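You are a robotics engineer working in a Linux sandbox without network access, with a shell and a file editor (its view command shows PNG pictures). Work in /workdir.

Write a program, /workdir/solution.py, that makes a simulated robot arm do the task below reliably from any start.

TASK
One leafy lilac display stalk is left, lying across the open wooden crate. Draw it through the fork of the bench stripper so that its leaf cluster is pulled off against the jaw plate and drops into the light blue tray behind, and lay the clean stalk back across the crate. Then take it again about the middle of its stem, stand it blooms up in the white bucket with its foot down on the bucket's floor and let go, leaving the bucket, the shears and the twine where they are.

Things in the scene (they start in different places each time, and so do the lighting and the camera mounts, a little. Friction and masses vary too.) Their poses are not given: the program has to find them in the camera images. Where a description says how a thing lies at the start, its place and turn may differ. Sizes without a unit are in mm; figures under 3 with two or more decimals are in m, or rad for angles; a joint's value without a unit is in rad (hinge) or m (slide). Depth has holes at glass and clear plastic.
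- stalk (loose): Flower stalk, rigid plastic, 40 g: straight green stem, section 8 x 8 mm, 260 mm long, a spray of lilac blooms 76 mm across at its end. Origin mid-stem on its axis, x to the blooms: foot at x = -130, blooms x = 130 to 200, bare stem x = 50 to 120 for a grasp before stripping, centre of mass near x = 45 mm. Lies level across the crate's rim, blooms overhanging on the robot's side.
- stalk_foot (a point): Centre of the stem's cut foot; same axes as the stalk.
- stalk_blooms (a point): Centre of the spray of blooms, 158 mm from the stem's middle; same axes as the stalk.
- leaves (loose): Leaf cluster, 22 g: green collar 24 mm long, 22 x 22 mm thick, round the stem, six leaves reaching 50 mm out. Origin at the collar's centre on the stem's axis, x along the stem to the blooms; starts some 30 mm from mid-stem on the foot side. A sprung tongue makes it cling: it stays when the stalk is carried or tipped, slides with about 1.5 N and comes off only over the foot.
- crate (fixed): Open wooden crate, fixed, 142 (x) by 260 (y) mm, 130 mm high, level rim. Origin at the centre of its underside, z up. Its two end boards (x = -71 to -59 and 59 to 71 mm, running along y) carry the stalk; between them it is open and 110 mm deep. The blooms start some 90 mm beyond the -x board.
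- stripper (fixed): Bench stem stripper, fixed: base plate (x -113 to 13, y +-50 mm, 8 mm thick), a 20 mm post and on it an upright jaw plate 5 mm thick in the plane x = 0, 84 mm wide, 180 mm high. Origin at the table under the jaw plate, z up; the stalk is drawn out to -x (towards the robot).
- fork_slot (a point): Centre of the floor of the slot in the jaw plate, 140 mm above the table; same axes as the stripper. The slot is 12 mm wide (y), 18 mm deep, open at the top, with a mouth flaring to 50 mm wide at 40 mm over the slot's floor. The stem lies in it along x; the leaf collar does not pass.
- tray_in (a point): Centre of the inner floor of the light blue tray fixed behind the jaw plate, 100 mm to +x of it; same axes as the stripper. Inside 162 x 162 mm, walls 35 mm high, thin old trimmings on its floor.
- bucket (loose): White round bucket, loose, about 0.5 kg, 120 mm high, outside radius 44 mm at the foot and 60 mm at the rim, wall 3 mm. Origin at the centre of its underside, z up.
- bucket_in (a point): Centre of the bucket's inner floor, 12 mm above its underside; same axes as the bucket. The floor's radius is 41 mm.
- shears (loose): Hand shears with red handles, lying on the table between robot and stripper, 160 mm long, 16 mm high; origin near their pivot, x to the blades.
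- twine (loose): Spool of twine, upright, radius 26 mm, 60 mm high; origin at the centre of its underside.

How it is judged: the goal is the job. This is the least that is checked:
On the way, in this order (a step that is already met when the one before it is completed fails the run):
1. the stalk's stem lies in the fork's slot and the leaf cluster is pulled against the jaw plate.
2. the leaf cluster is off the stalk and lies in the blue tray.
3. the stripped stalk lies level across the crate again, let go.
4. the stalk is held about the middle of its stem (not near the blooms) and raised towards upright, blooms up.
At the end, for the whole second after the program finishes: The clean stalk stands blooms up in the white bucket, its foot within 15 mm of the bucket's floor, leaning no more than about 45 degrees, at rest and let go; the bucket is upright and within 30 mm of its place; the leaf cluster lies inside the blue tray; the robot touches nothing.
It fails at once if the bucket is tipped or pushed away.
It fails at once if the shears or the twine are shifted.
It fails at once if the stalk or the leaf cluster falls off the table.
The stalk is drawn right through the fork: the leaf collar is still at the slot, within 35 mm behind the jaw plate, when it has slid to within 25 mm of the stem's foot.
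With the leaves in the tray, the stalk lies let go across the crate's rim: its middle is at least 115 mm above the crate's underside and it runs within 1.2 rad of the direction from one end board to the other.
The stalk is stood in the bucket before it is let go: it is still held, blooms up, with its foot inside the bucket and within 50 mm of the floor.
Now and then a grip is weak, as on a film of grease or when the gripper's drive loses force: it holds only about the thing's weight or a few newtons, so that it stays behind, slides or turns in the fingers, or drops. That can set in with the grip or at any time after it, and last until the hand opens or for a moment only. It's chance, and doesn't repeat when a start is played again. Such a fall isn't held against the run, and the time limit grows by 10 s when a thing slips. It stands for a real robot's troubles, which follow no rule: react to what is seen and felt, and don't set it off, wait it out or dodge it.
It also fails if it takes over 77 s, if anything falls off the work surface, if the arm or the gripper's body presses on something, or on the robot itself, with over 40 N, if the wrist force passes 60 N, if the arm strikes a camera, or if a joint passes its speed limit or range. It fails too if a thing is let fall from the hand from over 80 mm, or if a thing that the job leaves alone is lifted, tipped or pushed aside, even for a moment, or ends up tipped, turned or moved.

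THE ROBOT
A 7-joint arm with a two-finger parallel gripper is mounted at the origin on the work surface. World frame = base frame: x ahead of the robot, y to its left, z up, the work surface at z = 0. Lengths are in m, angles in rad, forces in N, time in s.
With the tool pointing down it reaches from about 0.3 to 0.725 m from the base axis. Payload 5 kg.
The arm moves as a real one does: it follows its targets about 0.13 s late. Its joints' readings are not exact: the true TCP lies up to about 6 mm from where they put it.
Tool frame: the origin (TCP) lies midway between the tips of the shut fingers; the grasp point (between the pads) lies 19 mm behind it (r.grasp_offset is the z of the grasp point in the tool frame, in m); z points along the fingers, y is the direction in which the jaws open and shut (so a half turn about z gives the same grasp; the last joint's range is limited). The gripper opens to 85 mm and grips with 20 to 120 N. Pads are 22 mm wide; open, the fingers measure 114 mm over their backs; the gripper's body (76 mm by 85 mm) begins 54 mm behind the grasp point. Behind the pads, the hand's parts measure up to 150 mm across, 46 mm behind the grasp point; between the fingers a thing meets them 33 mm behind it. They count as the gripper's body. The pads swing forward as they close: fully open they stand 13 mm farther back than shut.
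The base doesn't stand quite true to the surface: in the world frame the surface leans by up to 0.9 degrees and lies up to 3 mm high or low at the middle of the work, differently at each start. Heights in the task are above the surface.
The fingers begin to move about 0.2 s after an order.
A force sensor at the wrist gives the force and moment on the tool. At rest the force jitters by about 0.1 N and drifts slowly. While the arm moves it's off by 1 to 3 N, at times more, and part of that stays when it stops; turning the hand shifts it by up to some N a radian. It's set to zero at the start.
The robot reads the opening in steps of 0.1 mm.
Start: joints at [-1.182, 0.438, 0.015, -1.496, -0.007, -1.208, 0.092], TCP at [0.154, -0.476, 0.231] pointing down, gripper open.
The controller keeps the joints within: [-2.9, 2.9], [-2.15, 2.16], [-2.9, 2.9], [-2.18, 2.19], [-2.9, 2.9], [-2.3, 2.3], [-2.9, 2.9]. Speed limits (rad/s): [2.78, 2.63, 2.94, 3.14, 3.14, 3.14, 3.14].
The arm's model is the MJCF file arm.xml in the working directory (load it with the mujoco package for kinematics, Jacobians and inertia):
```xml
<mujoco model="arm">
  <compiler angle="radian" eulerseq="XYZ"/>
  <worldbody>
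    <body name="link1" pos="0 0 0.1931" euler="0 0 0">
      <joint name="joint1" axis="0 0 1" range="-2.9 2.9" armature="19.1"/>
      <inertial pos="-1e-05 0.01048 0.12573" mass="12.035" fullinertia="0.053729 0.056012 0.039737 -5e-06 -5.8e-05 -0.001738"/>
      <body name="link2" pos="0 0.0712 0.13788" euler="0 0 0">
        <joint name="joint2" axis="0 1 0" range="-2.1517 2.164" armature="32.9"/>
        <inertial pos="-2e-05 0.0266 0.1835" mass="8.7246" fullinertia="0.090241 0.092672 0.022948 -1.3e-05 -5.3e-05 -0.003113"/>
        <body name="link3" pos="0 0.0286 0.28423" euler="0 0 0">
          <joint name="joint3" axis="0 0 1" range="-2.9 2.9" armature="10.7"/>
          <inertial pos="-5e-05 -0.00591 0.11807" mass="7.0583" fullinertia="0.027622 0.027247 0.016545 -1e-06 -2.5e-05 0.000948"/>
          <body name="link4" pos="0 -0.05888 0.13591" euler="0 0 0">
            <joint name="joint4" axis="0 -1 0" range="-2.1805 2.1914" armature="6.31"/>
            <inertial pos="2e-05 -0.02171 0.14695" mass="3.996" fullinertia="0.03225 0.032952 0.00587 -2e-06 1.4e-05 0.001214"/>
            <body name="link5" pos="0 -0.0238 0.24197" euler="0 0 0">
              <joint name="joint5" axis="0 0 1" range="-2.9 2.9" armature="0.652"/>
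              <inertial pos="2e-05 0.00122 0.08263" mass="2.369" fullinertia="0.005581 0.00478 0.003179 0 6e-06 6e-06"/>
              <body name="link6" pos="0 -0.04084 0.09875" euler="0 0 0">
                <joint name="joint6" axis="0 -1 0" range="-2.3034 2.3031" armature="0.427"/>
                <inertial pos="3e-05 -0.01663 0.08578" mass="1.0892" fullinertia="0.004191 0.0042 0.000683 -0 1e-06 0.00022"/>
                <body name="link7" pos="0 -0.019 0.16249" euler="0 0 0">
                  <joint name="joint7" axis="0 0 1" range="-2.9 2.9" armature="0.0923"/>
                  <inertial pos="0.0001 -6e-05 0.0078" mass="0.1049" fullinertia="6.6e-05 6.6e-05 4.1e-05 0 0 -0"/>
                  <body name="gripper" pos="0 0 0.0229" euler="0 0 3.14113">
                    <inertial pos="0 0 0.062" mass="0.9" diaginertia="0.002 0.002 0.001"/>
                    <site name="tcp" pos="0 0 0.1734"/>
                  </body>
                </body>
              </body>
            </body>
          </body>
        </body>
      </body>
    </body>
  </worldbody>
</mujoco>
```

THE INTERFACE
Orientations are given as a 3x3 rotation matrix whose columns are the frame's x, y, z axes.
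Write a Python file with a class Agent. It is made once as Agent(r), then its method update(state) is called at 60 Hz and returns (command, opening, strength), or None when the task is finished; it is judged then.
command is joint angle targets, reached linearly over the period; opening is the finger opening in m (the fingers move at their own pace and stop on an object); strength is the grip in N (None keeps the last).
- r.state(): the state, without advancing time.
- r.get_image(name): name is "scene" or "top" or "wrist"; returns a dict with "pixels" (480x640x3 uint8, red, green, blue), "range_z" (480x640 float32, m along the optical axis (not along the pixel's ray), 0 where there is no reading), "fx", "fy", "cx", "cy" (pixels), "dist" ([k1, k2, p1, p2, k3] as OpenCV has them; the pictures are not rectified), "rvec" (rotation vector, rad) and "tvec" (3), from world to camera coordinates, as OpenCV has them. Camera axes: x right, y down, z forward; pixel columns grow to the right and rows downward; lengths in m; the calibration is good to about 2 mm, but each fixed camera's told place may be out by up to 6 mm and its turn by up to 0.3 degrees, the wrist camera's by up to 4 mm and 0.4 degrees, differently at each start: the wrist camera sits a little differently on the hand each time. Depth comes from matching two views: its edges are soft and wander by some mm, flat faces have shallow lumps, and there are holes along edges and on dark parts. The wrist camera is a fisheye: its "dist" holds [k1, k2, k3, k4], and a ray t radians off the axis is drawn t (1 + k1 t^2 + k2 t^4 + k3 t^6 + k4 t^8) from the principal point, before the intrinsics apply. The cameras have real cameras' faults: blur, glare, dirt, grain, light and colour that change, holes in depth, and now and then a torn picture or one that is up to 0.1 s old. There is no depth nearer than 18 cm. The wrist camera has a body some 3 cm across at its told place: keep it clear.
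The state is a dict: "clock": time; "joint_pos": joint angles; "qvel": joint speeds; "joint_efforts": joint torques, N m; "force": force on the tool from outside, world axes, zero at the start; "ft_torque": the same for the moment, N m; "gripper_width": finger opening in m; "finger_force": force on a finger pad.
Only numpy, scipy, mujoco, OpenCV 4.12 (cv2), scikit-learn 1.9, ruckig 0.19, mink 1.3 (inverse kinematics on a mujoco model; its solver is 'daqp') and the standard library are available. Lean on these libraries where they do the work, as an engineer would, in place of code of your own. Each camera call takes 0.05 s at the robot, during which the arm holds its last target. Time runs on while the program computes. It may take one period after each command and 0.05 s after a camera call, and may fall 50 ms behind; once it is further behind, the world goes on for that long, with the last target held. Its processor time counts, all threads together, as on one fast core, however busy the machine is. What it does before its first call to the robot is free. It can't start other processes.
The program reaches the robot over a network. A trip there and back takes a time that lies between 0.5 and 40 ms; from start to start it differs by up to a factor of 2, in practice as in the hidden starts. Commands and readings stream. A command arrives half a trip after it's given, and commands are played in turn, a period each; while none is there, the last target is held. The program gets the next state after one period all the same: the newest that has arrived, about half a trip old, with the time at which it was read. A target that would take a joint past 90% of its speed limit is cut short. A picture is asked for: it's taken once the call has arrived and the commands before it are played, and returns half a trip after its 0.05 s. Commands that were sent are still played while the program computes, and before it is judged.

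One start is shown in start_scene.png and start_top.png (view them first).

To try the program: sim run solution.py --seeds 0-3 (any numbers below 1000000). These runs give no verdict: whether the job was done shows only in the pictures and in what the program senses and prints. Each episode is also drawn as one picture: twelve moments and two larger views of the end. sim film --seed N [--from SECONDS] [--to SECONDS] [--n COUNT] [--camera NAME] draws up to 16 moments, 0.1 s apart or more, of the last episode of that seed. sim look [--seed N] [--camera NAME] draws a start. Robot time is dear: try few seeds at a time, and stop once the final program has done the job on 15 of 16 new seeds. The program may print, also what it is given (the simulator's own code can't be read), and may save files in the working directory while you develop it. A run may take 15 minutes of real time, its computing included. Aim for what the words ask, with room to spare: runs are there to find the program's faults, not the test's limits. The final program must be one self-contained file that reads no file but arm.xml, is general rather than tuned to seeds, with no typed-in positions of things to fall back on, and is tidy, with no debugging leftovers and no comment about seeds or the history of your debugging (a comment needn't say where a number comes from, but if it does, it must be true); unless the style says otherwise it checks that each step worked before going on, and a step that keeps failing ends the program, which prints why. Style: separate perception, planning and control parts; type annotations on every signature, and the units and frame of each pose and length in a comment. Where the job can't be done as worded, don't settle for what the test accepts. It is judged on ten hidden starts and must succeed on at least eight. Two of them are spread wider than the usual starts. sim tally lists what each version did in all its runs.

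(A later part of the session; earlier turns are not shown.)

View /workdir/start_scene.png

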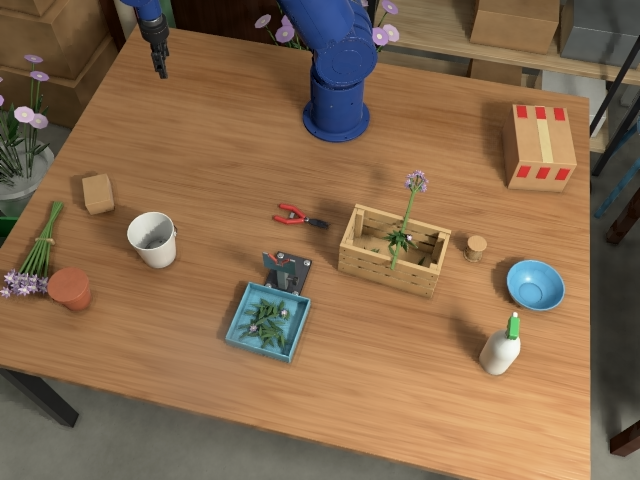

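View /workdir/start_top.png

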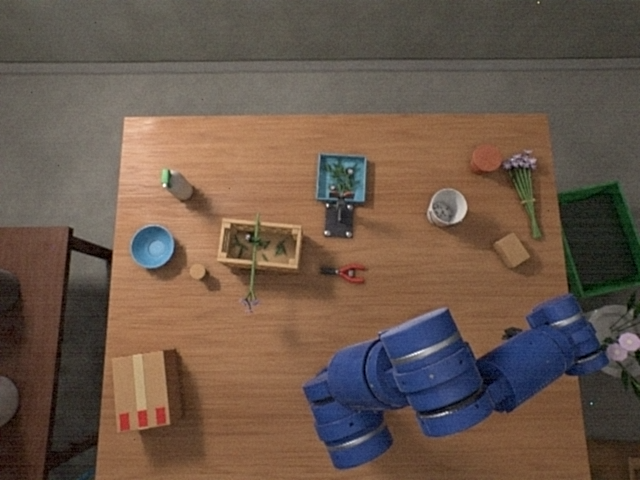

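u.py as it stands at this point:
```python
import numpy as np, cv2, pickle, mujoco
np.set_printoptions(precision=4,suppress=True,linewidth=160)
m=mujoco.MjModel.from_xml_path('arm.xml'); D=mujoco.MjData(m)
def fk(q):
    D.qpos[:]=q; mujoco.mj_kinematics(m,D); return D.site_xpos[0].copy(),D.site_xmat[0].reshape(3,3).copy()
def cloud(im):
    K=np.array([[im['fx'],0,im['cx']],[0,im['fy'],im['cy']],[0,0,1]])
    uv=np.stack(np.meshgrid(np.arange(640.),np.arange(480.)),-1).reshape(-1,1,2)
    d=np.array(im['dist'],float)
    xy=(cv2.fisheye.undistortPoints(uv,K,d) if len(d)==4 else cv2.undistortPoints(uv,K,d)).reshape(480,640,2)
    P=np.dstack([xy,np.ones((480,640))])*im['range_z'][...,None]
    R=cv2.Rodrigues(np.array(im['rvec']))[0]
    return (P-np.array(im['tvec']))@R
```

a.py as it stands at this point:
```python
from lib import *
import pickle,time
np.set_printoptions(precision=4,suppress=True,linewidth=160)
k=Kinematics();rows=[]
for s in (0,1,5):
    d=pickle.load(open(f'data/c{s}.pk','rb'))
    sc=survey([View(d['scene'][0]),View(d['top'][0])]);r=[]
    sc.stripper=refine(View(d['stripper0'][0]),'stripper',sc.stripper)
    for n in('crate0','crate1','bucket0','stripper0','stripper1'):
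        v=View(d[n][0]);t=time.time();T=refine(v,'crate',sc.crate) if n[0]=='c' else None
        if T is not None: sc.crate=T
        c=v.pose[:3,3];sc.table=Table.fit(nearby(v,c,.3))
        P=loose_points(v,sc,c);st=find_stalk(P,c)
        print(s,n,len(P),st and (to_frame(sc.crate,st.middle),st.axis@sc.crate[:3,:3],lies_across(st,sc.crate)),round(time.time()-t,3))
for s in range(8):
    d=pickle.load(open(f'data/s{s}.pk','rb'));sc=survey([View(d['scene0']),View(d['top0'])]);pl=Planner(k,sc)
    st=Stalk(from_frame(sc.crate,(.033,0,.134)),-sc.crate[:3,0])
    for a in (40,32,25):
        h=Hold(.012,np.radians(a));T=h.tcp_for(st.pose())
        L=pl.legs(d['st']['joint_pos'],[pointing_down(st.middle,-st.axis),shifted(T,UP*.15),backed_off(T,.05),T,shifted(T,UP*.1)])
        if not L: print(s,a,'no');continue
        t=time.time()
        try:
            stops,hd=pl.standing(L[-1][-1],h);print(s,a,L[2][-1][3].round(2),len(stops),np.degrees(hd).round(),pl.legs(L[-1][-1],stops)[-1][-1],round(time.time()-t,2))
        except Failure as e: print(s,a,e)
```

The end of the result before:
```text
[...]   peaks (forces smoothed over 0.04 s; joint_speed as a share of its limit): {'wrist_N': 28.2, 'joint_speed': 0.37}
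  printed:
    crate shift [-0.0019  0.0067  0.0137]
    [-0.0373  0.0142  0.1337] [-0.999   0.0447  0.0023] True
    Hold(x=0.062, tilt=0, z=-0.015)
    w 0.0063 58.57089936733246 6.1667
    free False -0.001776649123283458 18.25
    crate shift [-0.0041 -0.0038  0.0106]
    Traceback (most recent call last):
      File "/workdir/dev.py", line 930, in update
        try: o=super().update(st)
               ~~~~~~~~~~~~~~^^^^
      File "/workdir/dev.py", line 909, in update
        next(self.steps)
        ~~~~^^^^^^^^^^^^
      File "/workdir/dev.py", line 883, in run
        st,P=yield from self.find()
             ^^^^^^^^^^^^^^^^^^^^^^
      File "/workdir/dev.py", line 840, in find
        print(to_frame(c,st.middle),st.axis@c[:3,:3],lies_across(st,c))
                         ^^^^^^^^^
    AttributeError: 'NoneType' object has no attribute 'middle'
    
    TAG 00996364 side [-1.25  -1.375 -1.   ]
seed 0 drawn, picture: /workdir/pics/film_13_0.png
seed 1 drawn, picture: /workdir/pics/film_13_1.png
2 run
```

```bash
cd /workdir; cat > v.py <<'E'
from u import *
import sys
d=pickle.load(open(f'data/r{sys.argv[1]}.pk','rb'));a=int(sys.argv[2]);b=int(sys.argv[3]) if len(sys.argv)>3 else 99
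r=[]
for i,(n,im,st,h) in list(enumerate(d['pics']))[a:b]:
    P=cloud(im); hh=cv2.applyColorMap(np.clip((P[...,2]+.02)/.26*255,0,255).astype(np.uint8),cv2.COLORMAP_TURBO);hh[im['range_z']==0]=0
    c=lambda a:a[20:340,130:510]
    t=np.vstack([c(im['pixels'][...,::-1]),c(hh)]).copy();cv2.putText(t,'%d %.1f'%(i,st['clock']),(5,630),0,.6,(255,255,255));r.append(t)
while len(r)%5: r.append(r[0]*0)
cv2.imwrite('m.png',np.vstack([np.hstack(r[i:i+5]) for i in range(0,len(r),5)]))
E
cat > f.py <<'E'
from u import *
import sys
d=pickle.load(open(f'data/r{sys.argv[1]}.pk','rb'));a,b=map(float,sys.argv[2:4]);S=d['sc'][sys.argv[5] if len(sys.argv)>5 else 'stripper']
np.set_printoptions(precision=2)
for st,o in d['tr'][::int(sys.argv[4])]:
    if a<st['clock']<b: print('%.2f'%st['clock'],((fk(st['joint_pos'])[0]-S[:3,3])@S[:3,:3]*1e3).round(1),((fk(o[0])[0]-S[:3,3])@S[:3,:3]*1e3).round(1),st['force']@S[:3,:3],st['ft_torque']@S[:3,:3],'%.1f %.0f'%(st['gripper_width']*1e3,st['finger_force']))
E
python3 v.py 1 5; python3 f.py 1 5 19.5 12; python3 f.py 0 9.5 15 12
```

View /workdir/m.png

View /workdir/pics/film_13_1.png

```text
5.17 [-129.3  237.3  164.2] [-129.1  236.3  152.6] [0.77 4.29 0.02] [0.04 0.01 0.08] 40.0 0
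5.37 [-124.1  238.2  154.3] [-129.2  236.   128.6] [1.21 4.25 0.51] [ 0.04 -0.01  0.08] 40.0 0
5.57 [-129.2  235.7  124.8] [-129.3  235.8  116.5] [2.77 4.89 0.04] [ 0.03 -0.01  0.09] 40.0 0
5.77 [-130.1  235.8  115.2] [-129.3  235.8  116.5] [ 1.24  4.72 -0.04] [ 0.04 -0.03  0.07] 40.0 0
5.97 [-129.7  236.1  115.2] [-129.3  235.8  116.5] [ 1.03  4.65 -0.05] [ 0.05 -0.    0.07] 20.5 0
6.17 [-129.7  236.   115.1] [-129.3  235.8  116.5] [1.12 4.7  1.79] [ 0.1  -0.07  0.09] 6.3 59
6.37 [-129.5  236.1  115.8] [-129.4  236.1  137.2] [ 0.89  4.47 -1.53] [0.04 0.04 0.07] 6.3 58
6.57 [-132.4  233.3  140.3] [-129.6  236.6  186.8] [ 0.42  5.06 -1.43] [0.05 0.04 0.05] 6.3 59
6.77 [-128.9  235.   192.4] [-129.7  237.1  224.6] [ 0.93  4.09 -0.05] [0.03 0.03 0.07] 6.3 59
6.97 [-127.3  236.2  224.5] [-129.8  237.1  226.5] [0.86 4.89 0.85] [0.03 0.01 0.08] 6.3 59
7.17 [-130.   236.1  226.2] [-129.8  237.1  226.5] [ 1.03  4.6  -0.88] [0.05 0.03 0.08] 6.3 59
7.45 [-129.6  236.9  227.3] [-126.4  227.5  227.1] [ 1.32  4.46 -0.67] [0.05 0.04 0.06] 6.3 59
7.65 [-126.2  225.1  227.1] [-104.1  163.5  230.7] [-0.03  5.81 -0.5 ] [0.18 0.07 0.08] 6.3 59
7.85 [-100.2  153.9  232.7] [-71.5  70.1 236. ] [-0.39  6.43 -1.05] [0.07 0.04 0.08] 6.3 59
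8.05 [-66.9  59.5 240.4] [-49.9   8.3 239.5] [ 0.74  4.75 -1.9 ] [-0.07  0.    0.07] 6.3 59
8.25 [-48.8   4.2 240.7] [-47.   -0.2 240. ] [ 1.22  2.48 -0.8 ] [-0.09 -0.04  0.08] 6.3 59
8.45 [-47.9  -0.1 239.9] [-47.   -0.2 240. ] [ 1.61  4.01 -0.75] [0.03 0.01 0.07] 6.3 59
8.73 [-47.1  -0.1 240.7] [-47.   -0.2 234.4] [ 1.54  4.04 -0.77] [0.04 0.   0.07] 6.3 59
8.93 [-43.2   0.7 232.6] [-47.   -0.2 187.8] [1.38 4.35 0.19] [ 0.04 -0.04  0.07] 6.3 59
9.13 [-46.6  -0.5 185.3] [-47.   -0.2 165. ] [ 0.98  4.23 -1.27] [0.03 0.02 0.07] 6.3 59
9.33 [-47.1  -0.1 165.5] [-47.   -0.2 160.6] [ 1.29  3.98 -0.74] [0.05 0.03 0.09] 6.3 59
9.53 [-45.6  -0.1 162. ] [-47.   -0.2 152.6] [ 1.1   4.14 -0.5 ] [0.03 0.02 0.08] 6.3 59
9.73 [-46.8  -0.1 151.9] [-47.   -0.2 144.6] [ 1.69  3.94 -0.48] [0.04 0.   0.06] 6.3 59
9.93 [-47.   -0.1 143.2] [-47.   -0.2 136.6] [ 1.74  4.18 -0.78] [0.03 0.04 0.08] 6.3 59
10.13 [-47.1  -0.3 135.6] [-47.   -0.2 134. ] [ 1.68  3.91 -0.62] [0.04 0.03 0.08] 6.3 59
10.42 [-47.2   0.  133.6] [-47.4  -0.2 134. ] [ 1.59  4.15 -0.71] [0.04 0.02 0.09] 6.3 59
10.62 [-48.8   0.1 131.8] [-58.9  -0.2 134. ] [ 2.81  3.83 -0.68] [ 0.04 -0.04  0.08] 6.3 59
10.82 [-63.5  -0.5 129.7] [-72.9  -0.2 134. ] [ 0.81  4.65 -1.01] [0.04 0.05 0.07] 6.3 59
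11.02 [-75.2  -0.2 134.5] [-86.9  -0.2 134. ] [ 1.32  3.9  -0.31] [0.05 0.01 0.07] 6.3 59
11.22 [-89.3  -0.1 134. ] [-100.9   -0.2  134. ] [ 2.4   4.44 -0.27] [ 0.04 -0.12  0.06] 6.3 59
11.42 [-103.3   -0.2  133.9] [-111.8   -0.2  134. ] [ 2.64  4.17 -1.31] [ 0.03 -0.12  0.09] 6.3 59
11.62 [-111.9   -0.3  134.8] [-112.    -0.2  134. ] [ 1.66  3.98 -0.92] [ 0.02 -0.05  0.06] 6.3 59
11.90 [-111.6   -0.1  134.9] [-114.2   -0.2  134. ] [ 1.44  4.1  -0.74] [0.04 0.03 0.07] 6.3 59
12.10 [-116.3    0.3  132.3] [-127.8   -0.2  134. ] [ 3.64  4.62 -1.73] [ 0.03 -0.16  0.08] 6.3 59
12.30 [-131.    -0.5  133.3] [-141.8   -0.2  134. ] [ 2.61  3.98 -0.45] [ 0.03 -0.09  0.07] 6.3 59
12.50 [-144.1   -0.1  134.5] [-155.8   -0.2  134. ] [1.89 4.2  0.08] [ 0.03 -0.11  0.07] 6.3 59
12.70 [-158.3   -0.2  133.9] [-169.8   -0.2  134. ] [2.04 3.91 0.43] [ 0.04 -0.11  0.05] 6.3 59
12.90 [-172.3   -0.2  134. ] [-183.8   -0.2  134. ] [ 3.4   4.12 -0.52] [ 0.04 -0.1   0.09] 6.3 59
13.10 [-186.3   -0.2  134.1] [-197.8   -0.2  134. ] [ 1.44  4.53 -0.34] [ 0.03 -0.03  0.06] 6.3 59
13.30 [-200.3   -0.2  134. ] [-210.9   -0.2  134. ] [ 1.99  4.55 -0.26] [ 0.05 -0.01  0.07] 6.3 59
13.50 [-211.5   -0.3  134.5] [-212.    -0.2  134. ] [ 0.79  4.05 -0.47] [0.05 0.05 0.07] 6.3 59
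13.78 [-211.5   -0.1  134.7] [-212.    -0.2  135.1] [ 1.5   4.06 -0.54] [ 0.03 -0.    0.09] 6.3 59
13.98 [-213.2   -0.1  135.7] [-212.    -0.2  167.8] [ 2.2   4.34 -1.29] [ 0.03 -0.06  0.09] 6.3 59
14.18 [-215.8    0.2  172.2] [-212.    -0.2  221.5] [3.4  3.18 0.61] [0.04 0.01 0.08] 6.3 59
14.38 [-210.7    1.   223.6] [-212.    -0.2  235. ] [1.38 3.92 1.93] [0.05 0.01 0.08] 6.3 59
14.58 [-212.8   -0.3  233.8] [-212.    -0.2  235. ] [ 1.13  4.35 -0.71] [0.03 0.04 0.07] 6.3 59
14.87 [-212.4   -1.2  235.1] [-211.9   -0.   235. ] [ 1.34  3.92 -0.42] [0.04 0.   0.08] 6.3 59
15.07 [-211.2    0.3  235.6] [-201.5   15.9  232.7] [ 1.12  3.8  -0.11] [0.01 0.02 0.08] 6.3 59
15.27 [-196.6   20.6  233.7] [-168.3   66.3  225.5] [ 0.43  4.09 -0.18] [-0.04  0.06  0.08] 6.3 59
15.47 [-160.4   77.2  225.6] [-122.4  136.1  215.5] [ 0.37  3.36 -0.57] [0.02 0.02 0.08] 6.3 59
15.67 [-115.2  148.2  215. ] [-80.6 199.7 206.4] [ 0.35  5.15 -1.91] [0.05 0.   0.1 ] 6.3 59
15.87 [-77.2 209.3 204.1] [-59.7 231.7 201.9] [ 1.15  4.82 -0.6 ] [ 0.11 -0.06  0.09] 6.3 59
16.07 [-60.4 236.8 197.8] [-57.4 235.1 201.4] [ 1.18  5.27 -1.51] [ 0.11 -0.05  0.07] 6.3 59
16.27 [-59.  236.5 198.3] [-57.4 235.1 201.3] [ 1.09  4.86 -0.4 ] [ 0.05 -0.    0.08] 6.3 59
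16.55 [-58.9 236.  198.4] [-57.3 234.9 180.9] [ 0.93  4.84 -0.58] [ 0.04 -0.    0.08] 6.3 59
16.75 [-53.7 237.9 184.2] [-57.1 234.4 140.9] [0.62 5.09 1.01] [0.03 0.03 0.07] 6.3 59
16.95 [-54.7 235.6 144.1] [-57.1 234.2 122.4] [1.21 4.46 0.1 ] [ 0.04 -0.01  0.06] 6.3 59
17.15 [-55.9 234.6 126.1] [-57.1 234.2 122.4] [ 1.44  4.97 -1.  ] [0.04 0.02 0.08] 6.3 59
17.35 [-55.4 234.3 125.3] [-57.1 234.2 122.2] [ 1.24  4.47 -0.84] [0.04 0.02 0.1 ] 6.3 59
17.55 [-56.4 234.4 122.9] [-57.1 234.2 119.8] [ 1.33  4.87 -0.76] [ 0.04 -0.    0.09] 6.3 59
17.75 [-57.  234.1 119.4] [-57.1 234.1 117.4] [ 1.2   4.71 -0.21] [ 0.03 -0.01  0.09] 6.3 59
17.95 [-57.1 234.2 117. ] [-57.1 234.1 115. ] [ 1.17  4.78 -0.54] [0.04 0.01 0.08] 6.3 59
18.15 [-57.  234.1 114.7] [-57.  234.1 112.8] [-1.35  5.04 13.64] [0.08 0.48 0.08] 6.3 61
18.35 [-56.9 234.  114.6] [-57.1 234.1 114.8] [-3.93  6.03 27.73] [0.24 0.98 0.06] 6.3 63
18.55 [-56.9 234.  114.5] [-57.1 234.1 114.8] [1.5  4.81 0.62] [ 0.03 -0.04  0.08] 15.9 0
18.75 [-56.9 234.  114.4] [-57.1 234.1 114.8] [1.27 4.52 0.17] [ 0.04 -0.02  0.08] 39.9 0
18.95 [-56.9 234.  114.4] [-57.1 234.2 120.9] [ 1.4   4.63 -0.17] [ 0.04 -0.01  0.08] 40.0 0
19.15 [-62.3 232.3 118.9] [-57.2 234.6 158.3] [ 0.25  3.3  -2.71] [0.01 0.03 0.08] 40.0 0
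19.35 [-57.8 235.  154.2] [-57.3 234.7 164.9] [1.13 4.81 0.66] [ 0.05 -0.04  0.09] 40.0 0
9.51 [-53.2   1.1 237.8] [-55.   -0.4 198.6] [-4.79 -2.27  1.16] [-0.08  0.17  0.03] 6.4 59
9.71 [-52.9  -0.5 196.3] [-55.   -0.4 165.8] [-4.83 -2.73 -1.61] [-0.06  0.2   0.03] 6.4 59
9.91 [-55.1  -1.3 167.1] [-55.   -0.4 162.5] [-4.8 -2.4 -1.7] [-0.07  0.22  0.03] 6.4 59
10.11 [-53.4   0.5 164. ] [-55.   -0.4 154.5] [-4.28 -2.58 -0.33] [-0.06  0.21  0.03] 6.4 59
10.31 [-54.6  -0.5 154.2] [-55.   -0.4 146.5] [-4.38 -3.06 -0.67] [-0.08  0.19  0.04] 6.4 59
10.51 [-55.   -0.2 145.1] [-55.   -0.4 138.5] [-4.27 -2.81 -0.33] [-0.08  0.19  0.02] 6.4 59
10.71 [-55.   -0.3 137.3] [-55.   -0.4 134. ] [-4.17 -2.87 -0.27] [-0.07  0.19  0.03] 6.4 59
10.91 [-55.3  -0.5 133.6] [-55.   -0.4 134. ] [-4.12 -2.55 -0.47] [-0.06  0.19  0.03] 6.4 59
11.18 [-55.3  -0.3 133.2] [-63.   -0.3 134. ] [-4.03 -3.36 -0.27] [-0.23  0.1  -0.  ] 6.4 59
11.38 [-67.3  -1.4 127.8] [-77.   -0.4 134. ] [-4.02 -3.04  0.9 ] [-0.08 -0.03  0.04] 6.4 59
11.58 [-79.8  -0.4 133.8] [-91.   -0.4 134. ] [-4.38 -3.16 -0.63] [-0.19  0.14 -0.03] 6.4 59
11.78 [-93.5  -0.2 134.2] [-105.    -0.4  134. ] [-2.9  -3.28 -0.14] [-0.11 -0.03  0.01] 6.4 59
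11.98 [-107.4   -0.3  133.8] [-118.3   -0.4  134. ] [-2.92 -2.66 -0.25] [-0.08  0.01  0.02] 6.4 59
12.18 [-119.1   -0.4  134.6] [-120.    -0.4  134. ] [-3.76 -2.61 -0.72] [-0.08  0.1   0.02] 6.4 59
12.46 [-119.7    0.1  135. ] [-120.4   -0.4  134. ] [-4.76 -3.22 -0.75] [-0.21  0.25 -0.06] 6.4 59
12.66 [-121.3    0.   133.3] [-132.2   -0.4  134. ] [-2.45 -2.63  0.11] [-0.09 -0.07  0.03] 6.4 59
12.86 [-135.3   -1.5  132.3] [-146.2   -0.4  134. ] [-3.82 -2.87 -1.17] [-0.09  0.06  0.01] 6.4 59
13.06 [-148.5   -0.1  134.7] [-160.2   -0.4  134. ] [-3.26 -2.84 -0.49] [-0.15  0.07 -0.02] 6.4 59
13.26 [-162.6   -0.3  134. ] [-174.2   -0.4  134. ] [-3.41 -2.29 -0.41] [-0.07  0.01  0.03] 6.4 59
13.46 [-176.6   -0.4  134. ] [-188.2   -0.4  134. ] [-3.42 -2.25  0.24] [-0.08 -0.01  0.03] 6.4 59
13.66 [-190.6   -0.3  134.1] [-202.2   -0.4  134. ] [-3.34 -2.78 -0.46] [-0.07  0.    0.02] 6.4 59
13.86 [-204.8   -0.3  134. ] [-216.1   -0.4  134. ] [-4.89 -2.65 -0.38] [-0.08  0.18  0.02] 6.4 59
14.06 [-217.8   -0.4  134.2] [-220.    -0.4  134. ] [-4.93 -2.02 -0.14] [-0.08  0.21  0.03] 6.4 59
14.33 [-219.8    0.2  134.7] [-220.    -0.4  134.1] [-4.36 -2.54 -0.35] [-0.07  0.17  0.03] 6.4 59
14.53 [-219.9    0.3  134.8] [-220.    -0.4  158.3] [-4.28 -2.58 -0.66] [-0.09  0.17  0.03] 6.4 59
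14.73 [-224.5   -2.1  162.2] [-220.    -0.4  216.7] [-4.79 -3.23 -1.04] [-0.08  0.17  0.02] 6.4 59
14.93 [-219.3    0.5  219.9] [-220.    -0.4  235. ] [-4.36 -2.95  0.83] [-0.08  0.17  0.03] 6.4 59
```

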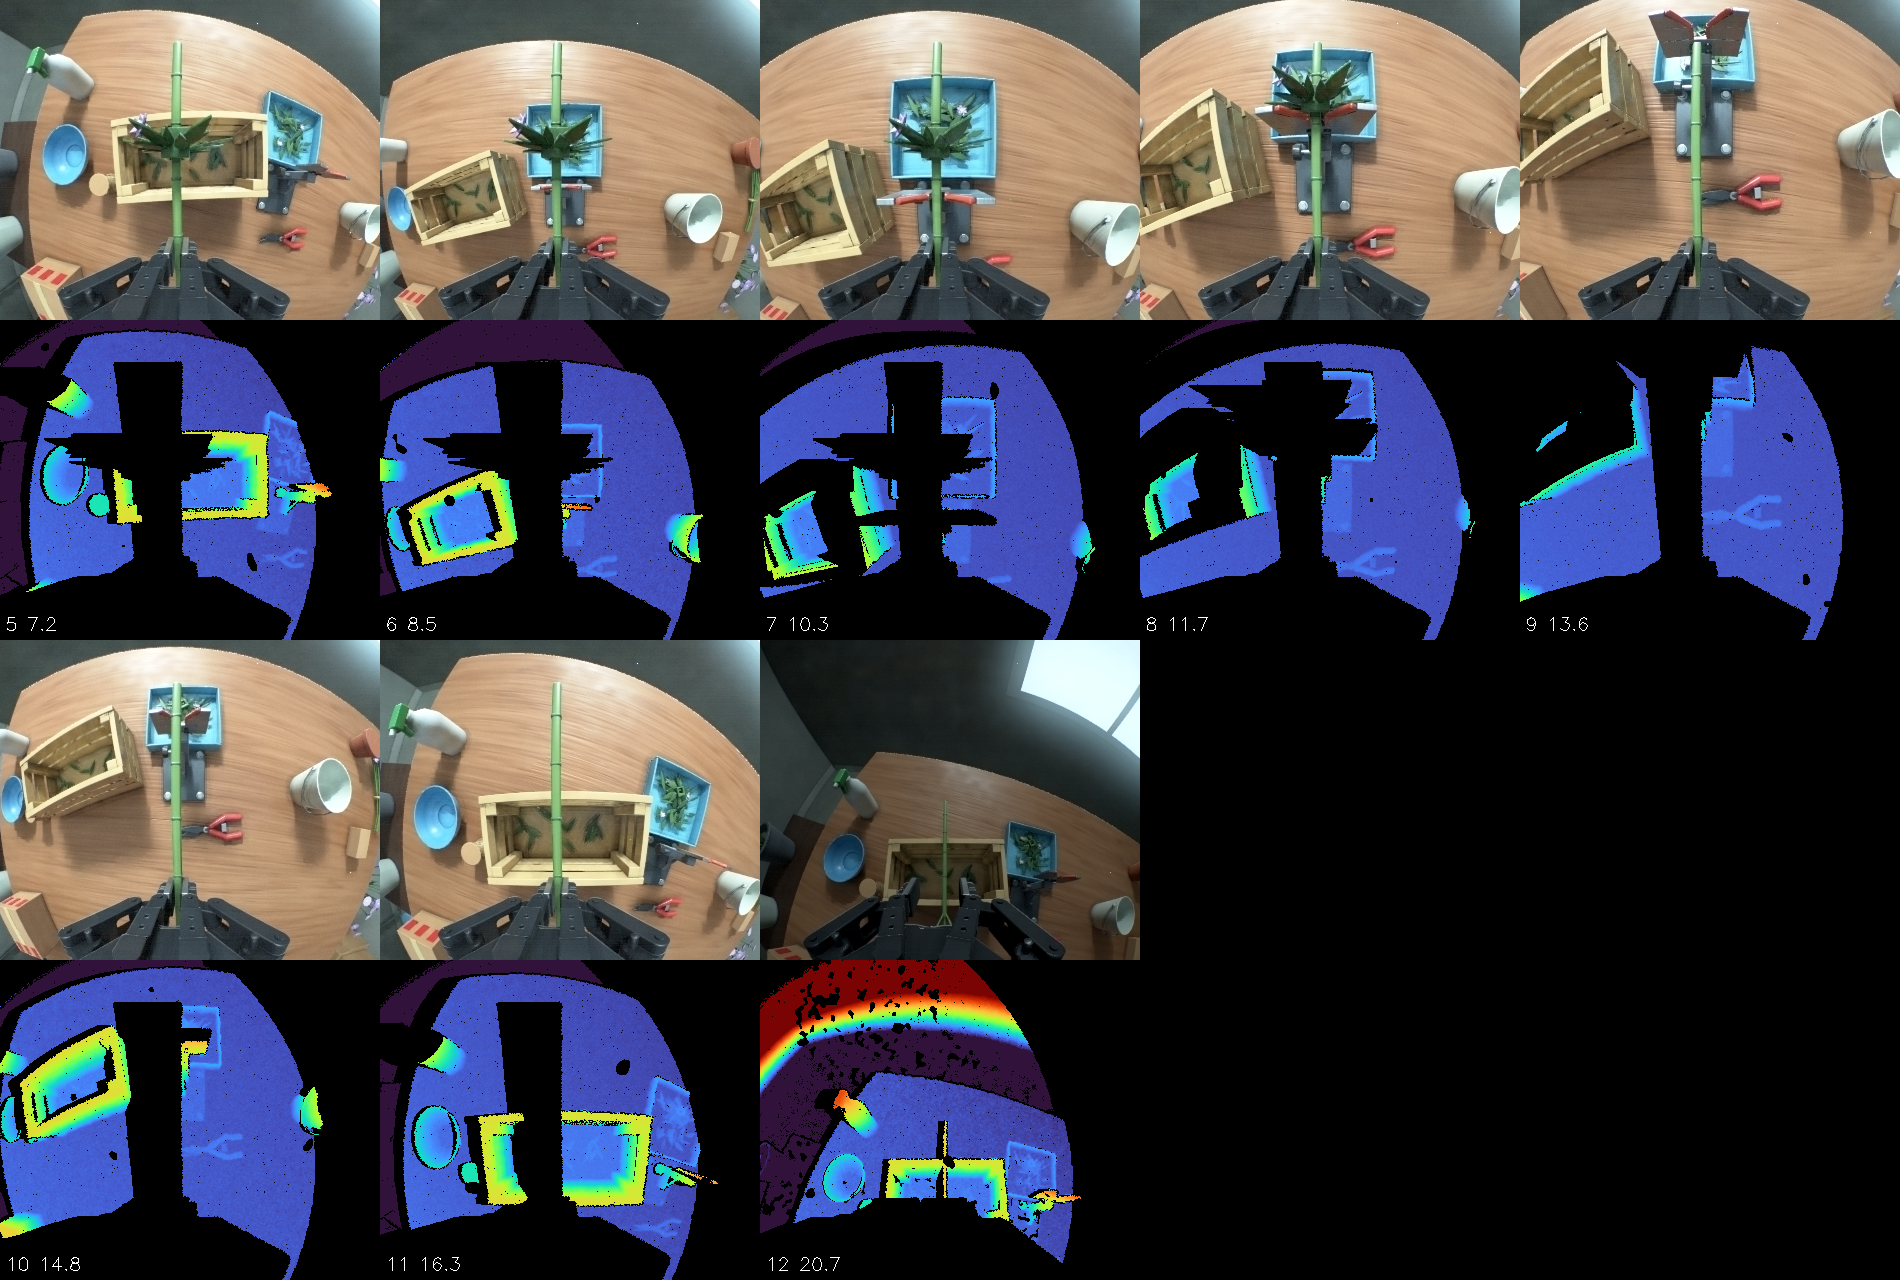

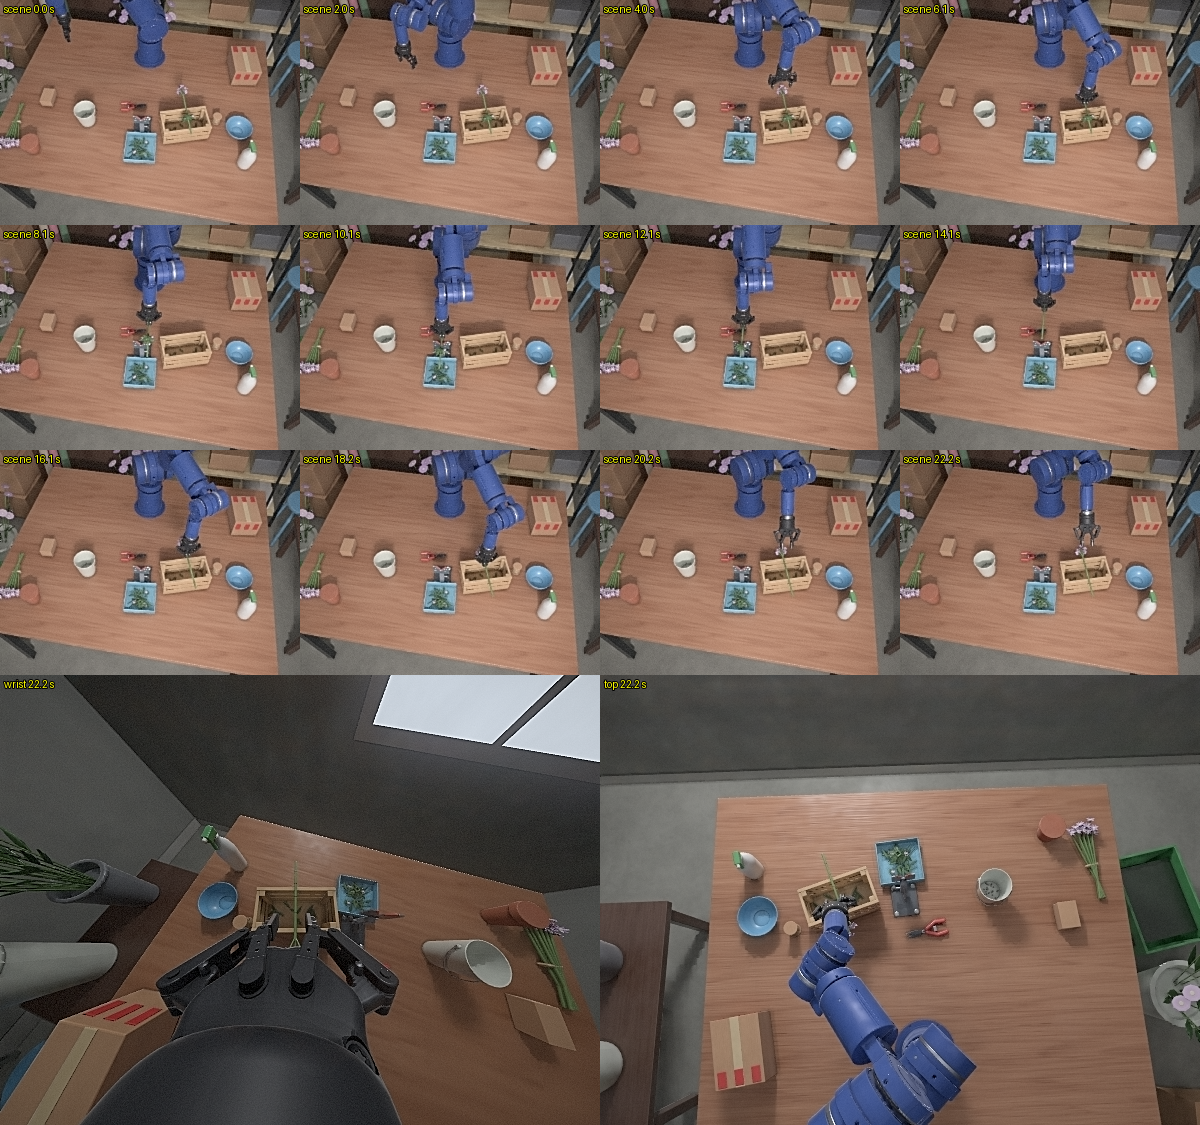

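```bash
cd /workdir; cat parts/[a-f]_*.py > lib.py; cat > a.py <<'E'
from lib import *
import pickle
np.set_printoptions(precision=4,suppress=True,linewidth=160)
k=Kinematics()
for s in (0,1):
    d=pickle.load(open(f'data/r{s}.pk','rb'))
    for i in (4,5,11,12):
        v=View(d['pics'][i][1]);c=d['sc']['crate'];print(i,refine(v,'crate',c)[:3,2:].T.ravel())
    for i in (10,11):
        n,im,st,h=d['pics'][i];v=View(im);T=k.forward(st['joint_pos']);S=Hold(**h).stalk(T)
        for x in np.arange(-.125,.04,.02):
            p=S.at(x);u,r=v.project(p);z=to_frame(v.pose,p)[2];row=v.depth[int(round(r))];c=int(u)
            ok=np.flatnonzero(row>0)
            if not (ok<c).any() or not (ok>c).any(): continue
            l=ok[ok<c].max();rr=ok[ok>c].min();w=.008*152.5/np.linalg.norm(p-v.pose[:3,3])*1.1
            print(s,i,'%.3f row %.0f u %.1f z %.3f  l %d r %d zb %.3f fB %.2f'%(x,r,u,z,l,rr,row[l],(rr-l-1-w)/(1/z-1/row[l])))
E
python3 a.py
```

```text
4 [-0.0106 -0.0177  0.9998  0.597  -0.2219  0.0043]
5 [-0.0103 -0.0186  0.9998  0.5957 -0.2225  0.0039]
11 [-0.0093 -0.0197  0.9998  0.5951 -0.222   0.004 ]
12 [-0.0035 -0.0212  0.9998  0.595  -0.2227  0.0048]
0 10 -0.125 row 63 u 309.3 z 0.090  l 245 r 316 zb 0.254 fB 8.76
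0 10 -0.105 row 79 u 308.8 z 0.095  l 247 r 317 zb 0.273 fB 8.96
0 10 -0.085 row 97 u 308.4 z 0.101  l 250 r 342 zb 0.288 fB 12.77
0 10 -0.065 row 117 u 308.2 z 0.106  l 252 r 317 zb 0.304 fB 8.93
0 10 -0.045 row 139 u 308.0 z 0.111  l 255 r 317 zb 0.325 fB 8.69
0 10 -0.025 row 163 u 308.0 z 0.117  l 257 r 317 zb 0.339 fB 8.70
0 10 -0.005 row 187 u 308.1 z 0.122  l 259 r 316 zb 0.355 fB 8.49
0 10 0.015 row 211 u 308.4 z 0.127  l 262 r 317 zb 0.370 fB 8.48
0 10 0.035 row 234 u 308.7 z 0.133  l 264 r 317 zb 0.387 fB 8.47
0 11 -0.125 row 63 u 308.8 z 0.090  l 224 r 316 zb 0.683 fB 8.67
0 11 -0.105 row 79 u 308.3 z 0.095  l 250 r 317 zb 0.247 fB 9.01
0 11 -0.085 row 97 u 307.9 z 0.101  l 253 r 317 zb 0.264 fB 8.85
0 11 -0.065 row 117 u 307.6 z 0.106  l 255 r 317 zb 0.279 fB 8.85
0 11 -0.045 row 139 u 307.5 z 0.111  l 257 r 317 zb 0.295 fB 8.81
0 11 -0.025 row 163 u 307.4 z 0.117  l 259 r 317 zb 0.310 fB 8.76
0 11 -0.005 row 187 u 307.6 z 0.122  l 264 r 317 zb 0.294 fB 8.68
0 11 0.015 row 211 u 307.9 z 0.127  l 265 r 317 zb 0.324 fB 8.53
0 11 0.035 row 234 u 308.3 z 0.133  l 268 r 317 zb 0.328 fB 8.44
4 [ 0.009  -0.0042  1.      0.5478  0.2977  0.0055]
5 [ 0.0099 -0.0049  0.9999  0.5479  0.2955  0.0049]
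11 [0.0318 0.0027 0.9995 0.5461 0.296  0.0086]
12 [0.0684 0.0129 0.9976 0.5434 0.2941 0.0164]
1 10 -0.125 row 69 u 308.5 z 0.092  l 243 r 313 zb 0.260 fB 8.79
1 10 -0.105 row 86 u 308.0 z 0.098  l 245 r 312 zb 0.280 fB 8.66
1 10 -0.085 row 105 u 307.7 z 0.103  l 254 r 312 zb 0.239 fB 8.71
1 10 -0.065 row 126 u 307.4 z 0.108  l 256 r 312 zb 0.244 fB 8.86
1 10 -0.045 row 148 u 307.3 z 0.114  l 259 r 312 zb 0.254 fB 8.65
1 10 -0.025 row 172 u 307.4 z 0.119  l 254 r 311 zb 0.343 fB 8.32
1 10 -0.005 row 197 u 307.6 z 0.124  l 255 r 313 zb 0.363 fB 8.81
1 10 0.015 row 220 u 308.0 z 0.130  l 259 r 312 zb 0.379 fB 8.22
1 10 0.035 row 243 u 308.4 z 0.135  l 261 r 312 zb 0.393 fB 8.24
1 11 -0.125 row 69 u 308.5 z 0.092  l 246 r 311 zb 0.234 fB 8.56
1 11 -0.105 row 86 u 308.1 z 0.097  l 248 r 311 zb 0.255 fB 8.48
1 11 -0.085 row 104 u 307.7 z 0.103  l 250 r 312 zb 0.267 fB 8.71
1 11 -0.065 row 125 u 307.5 z 0.108  l 252 r 312 zb 0.284 fB 8.64
1 11 -0.045 row 148 u 307.4 z 0.113  l 254 r 311 zb 0.299 fB 8.42
1 11 -0.025 row 172 u 307.4 z 0.119  l 256 r 311 zb 0.315 fB 8.34
1 11 -0.005 row 196 u 307.6 z 0.124  l 260 r 312 zb 0.306 fB 8.48
1 11 0.015 row 220 u 308.0 z 0.129  l 262 r 313 zb 0.322 fB 8.60
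1 11 0.035 row 243 u 308.4 z 0.135  l 267 r 313 zb 0.306 fB 8.44
```

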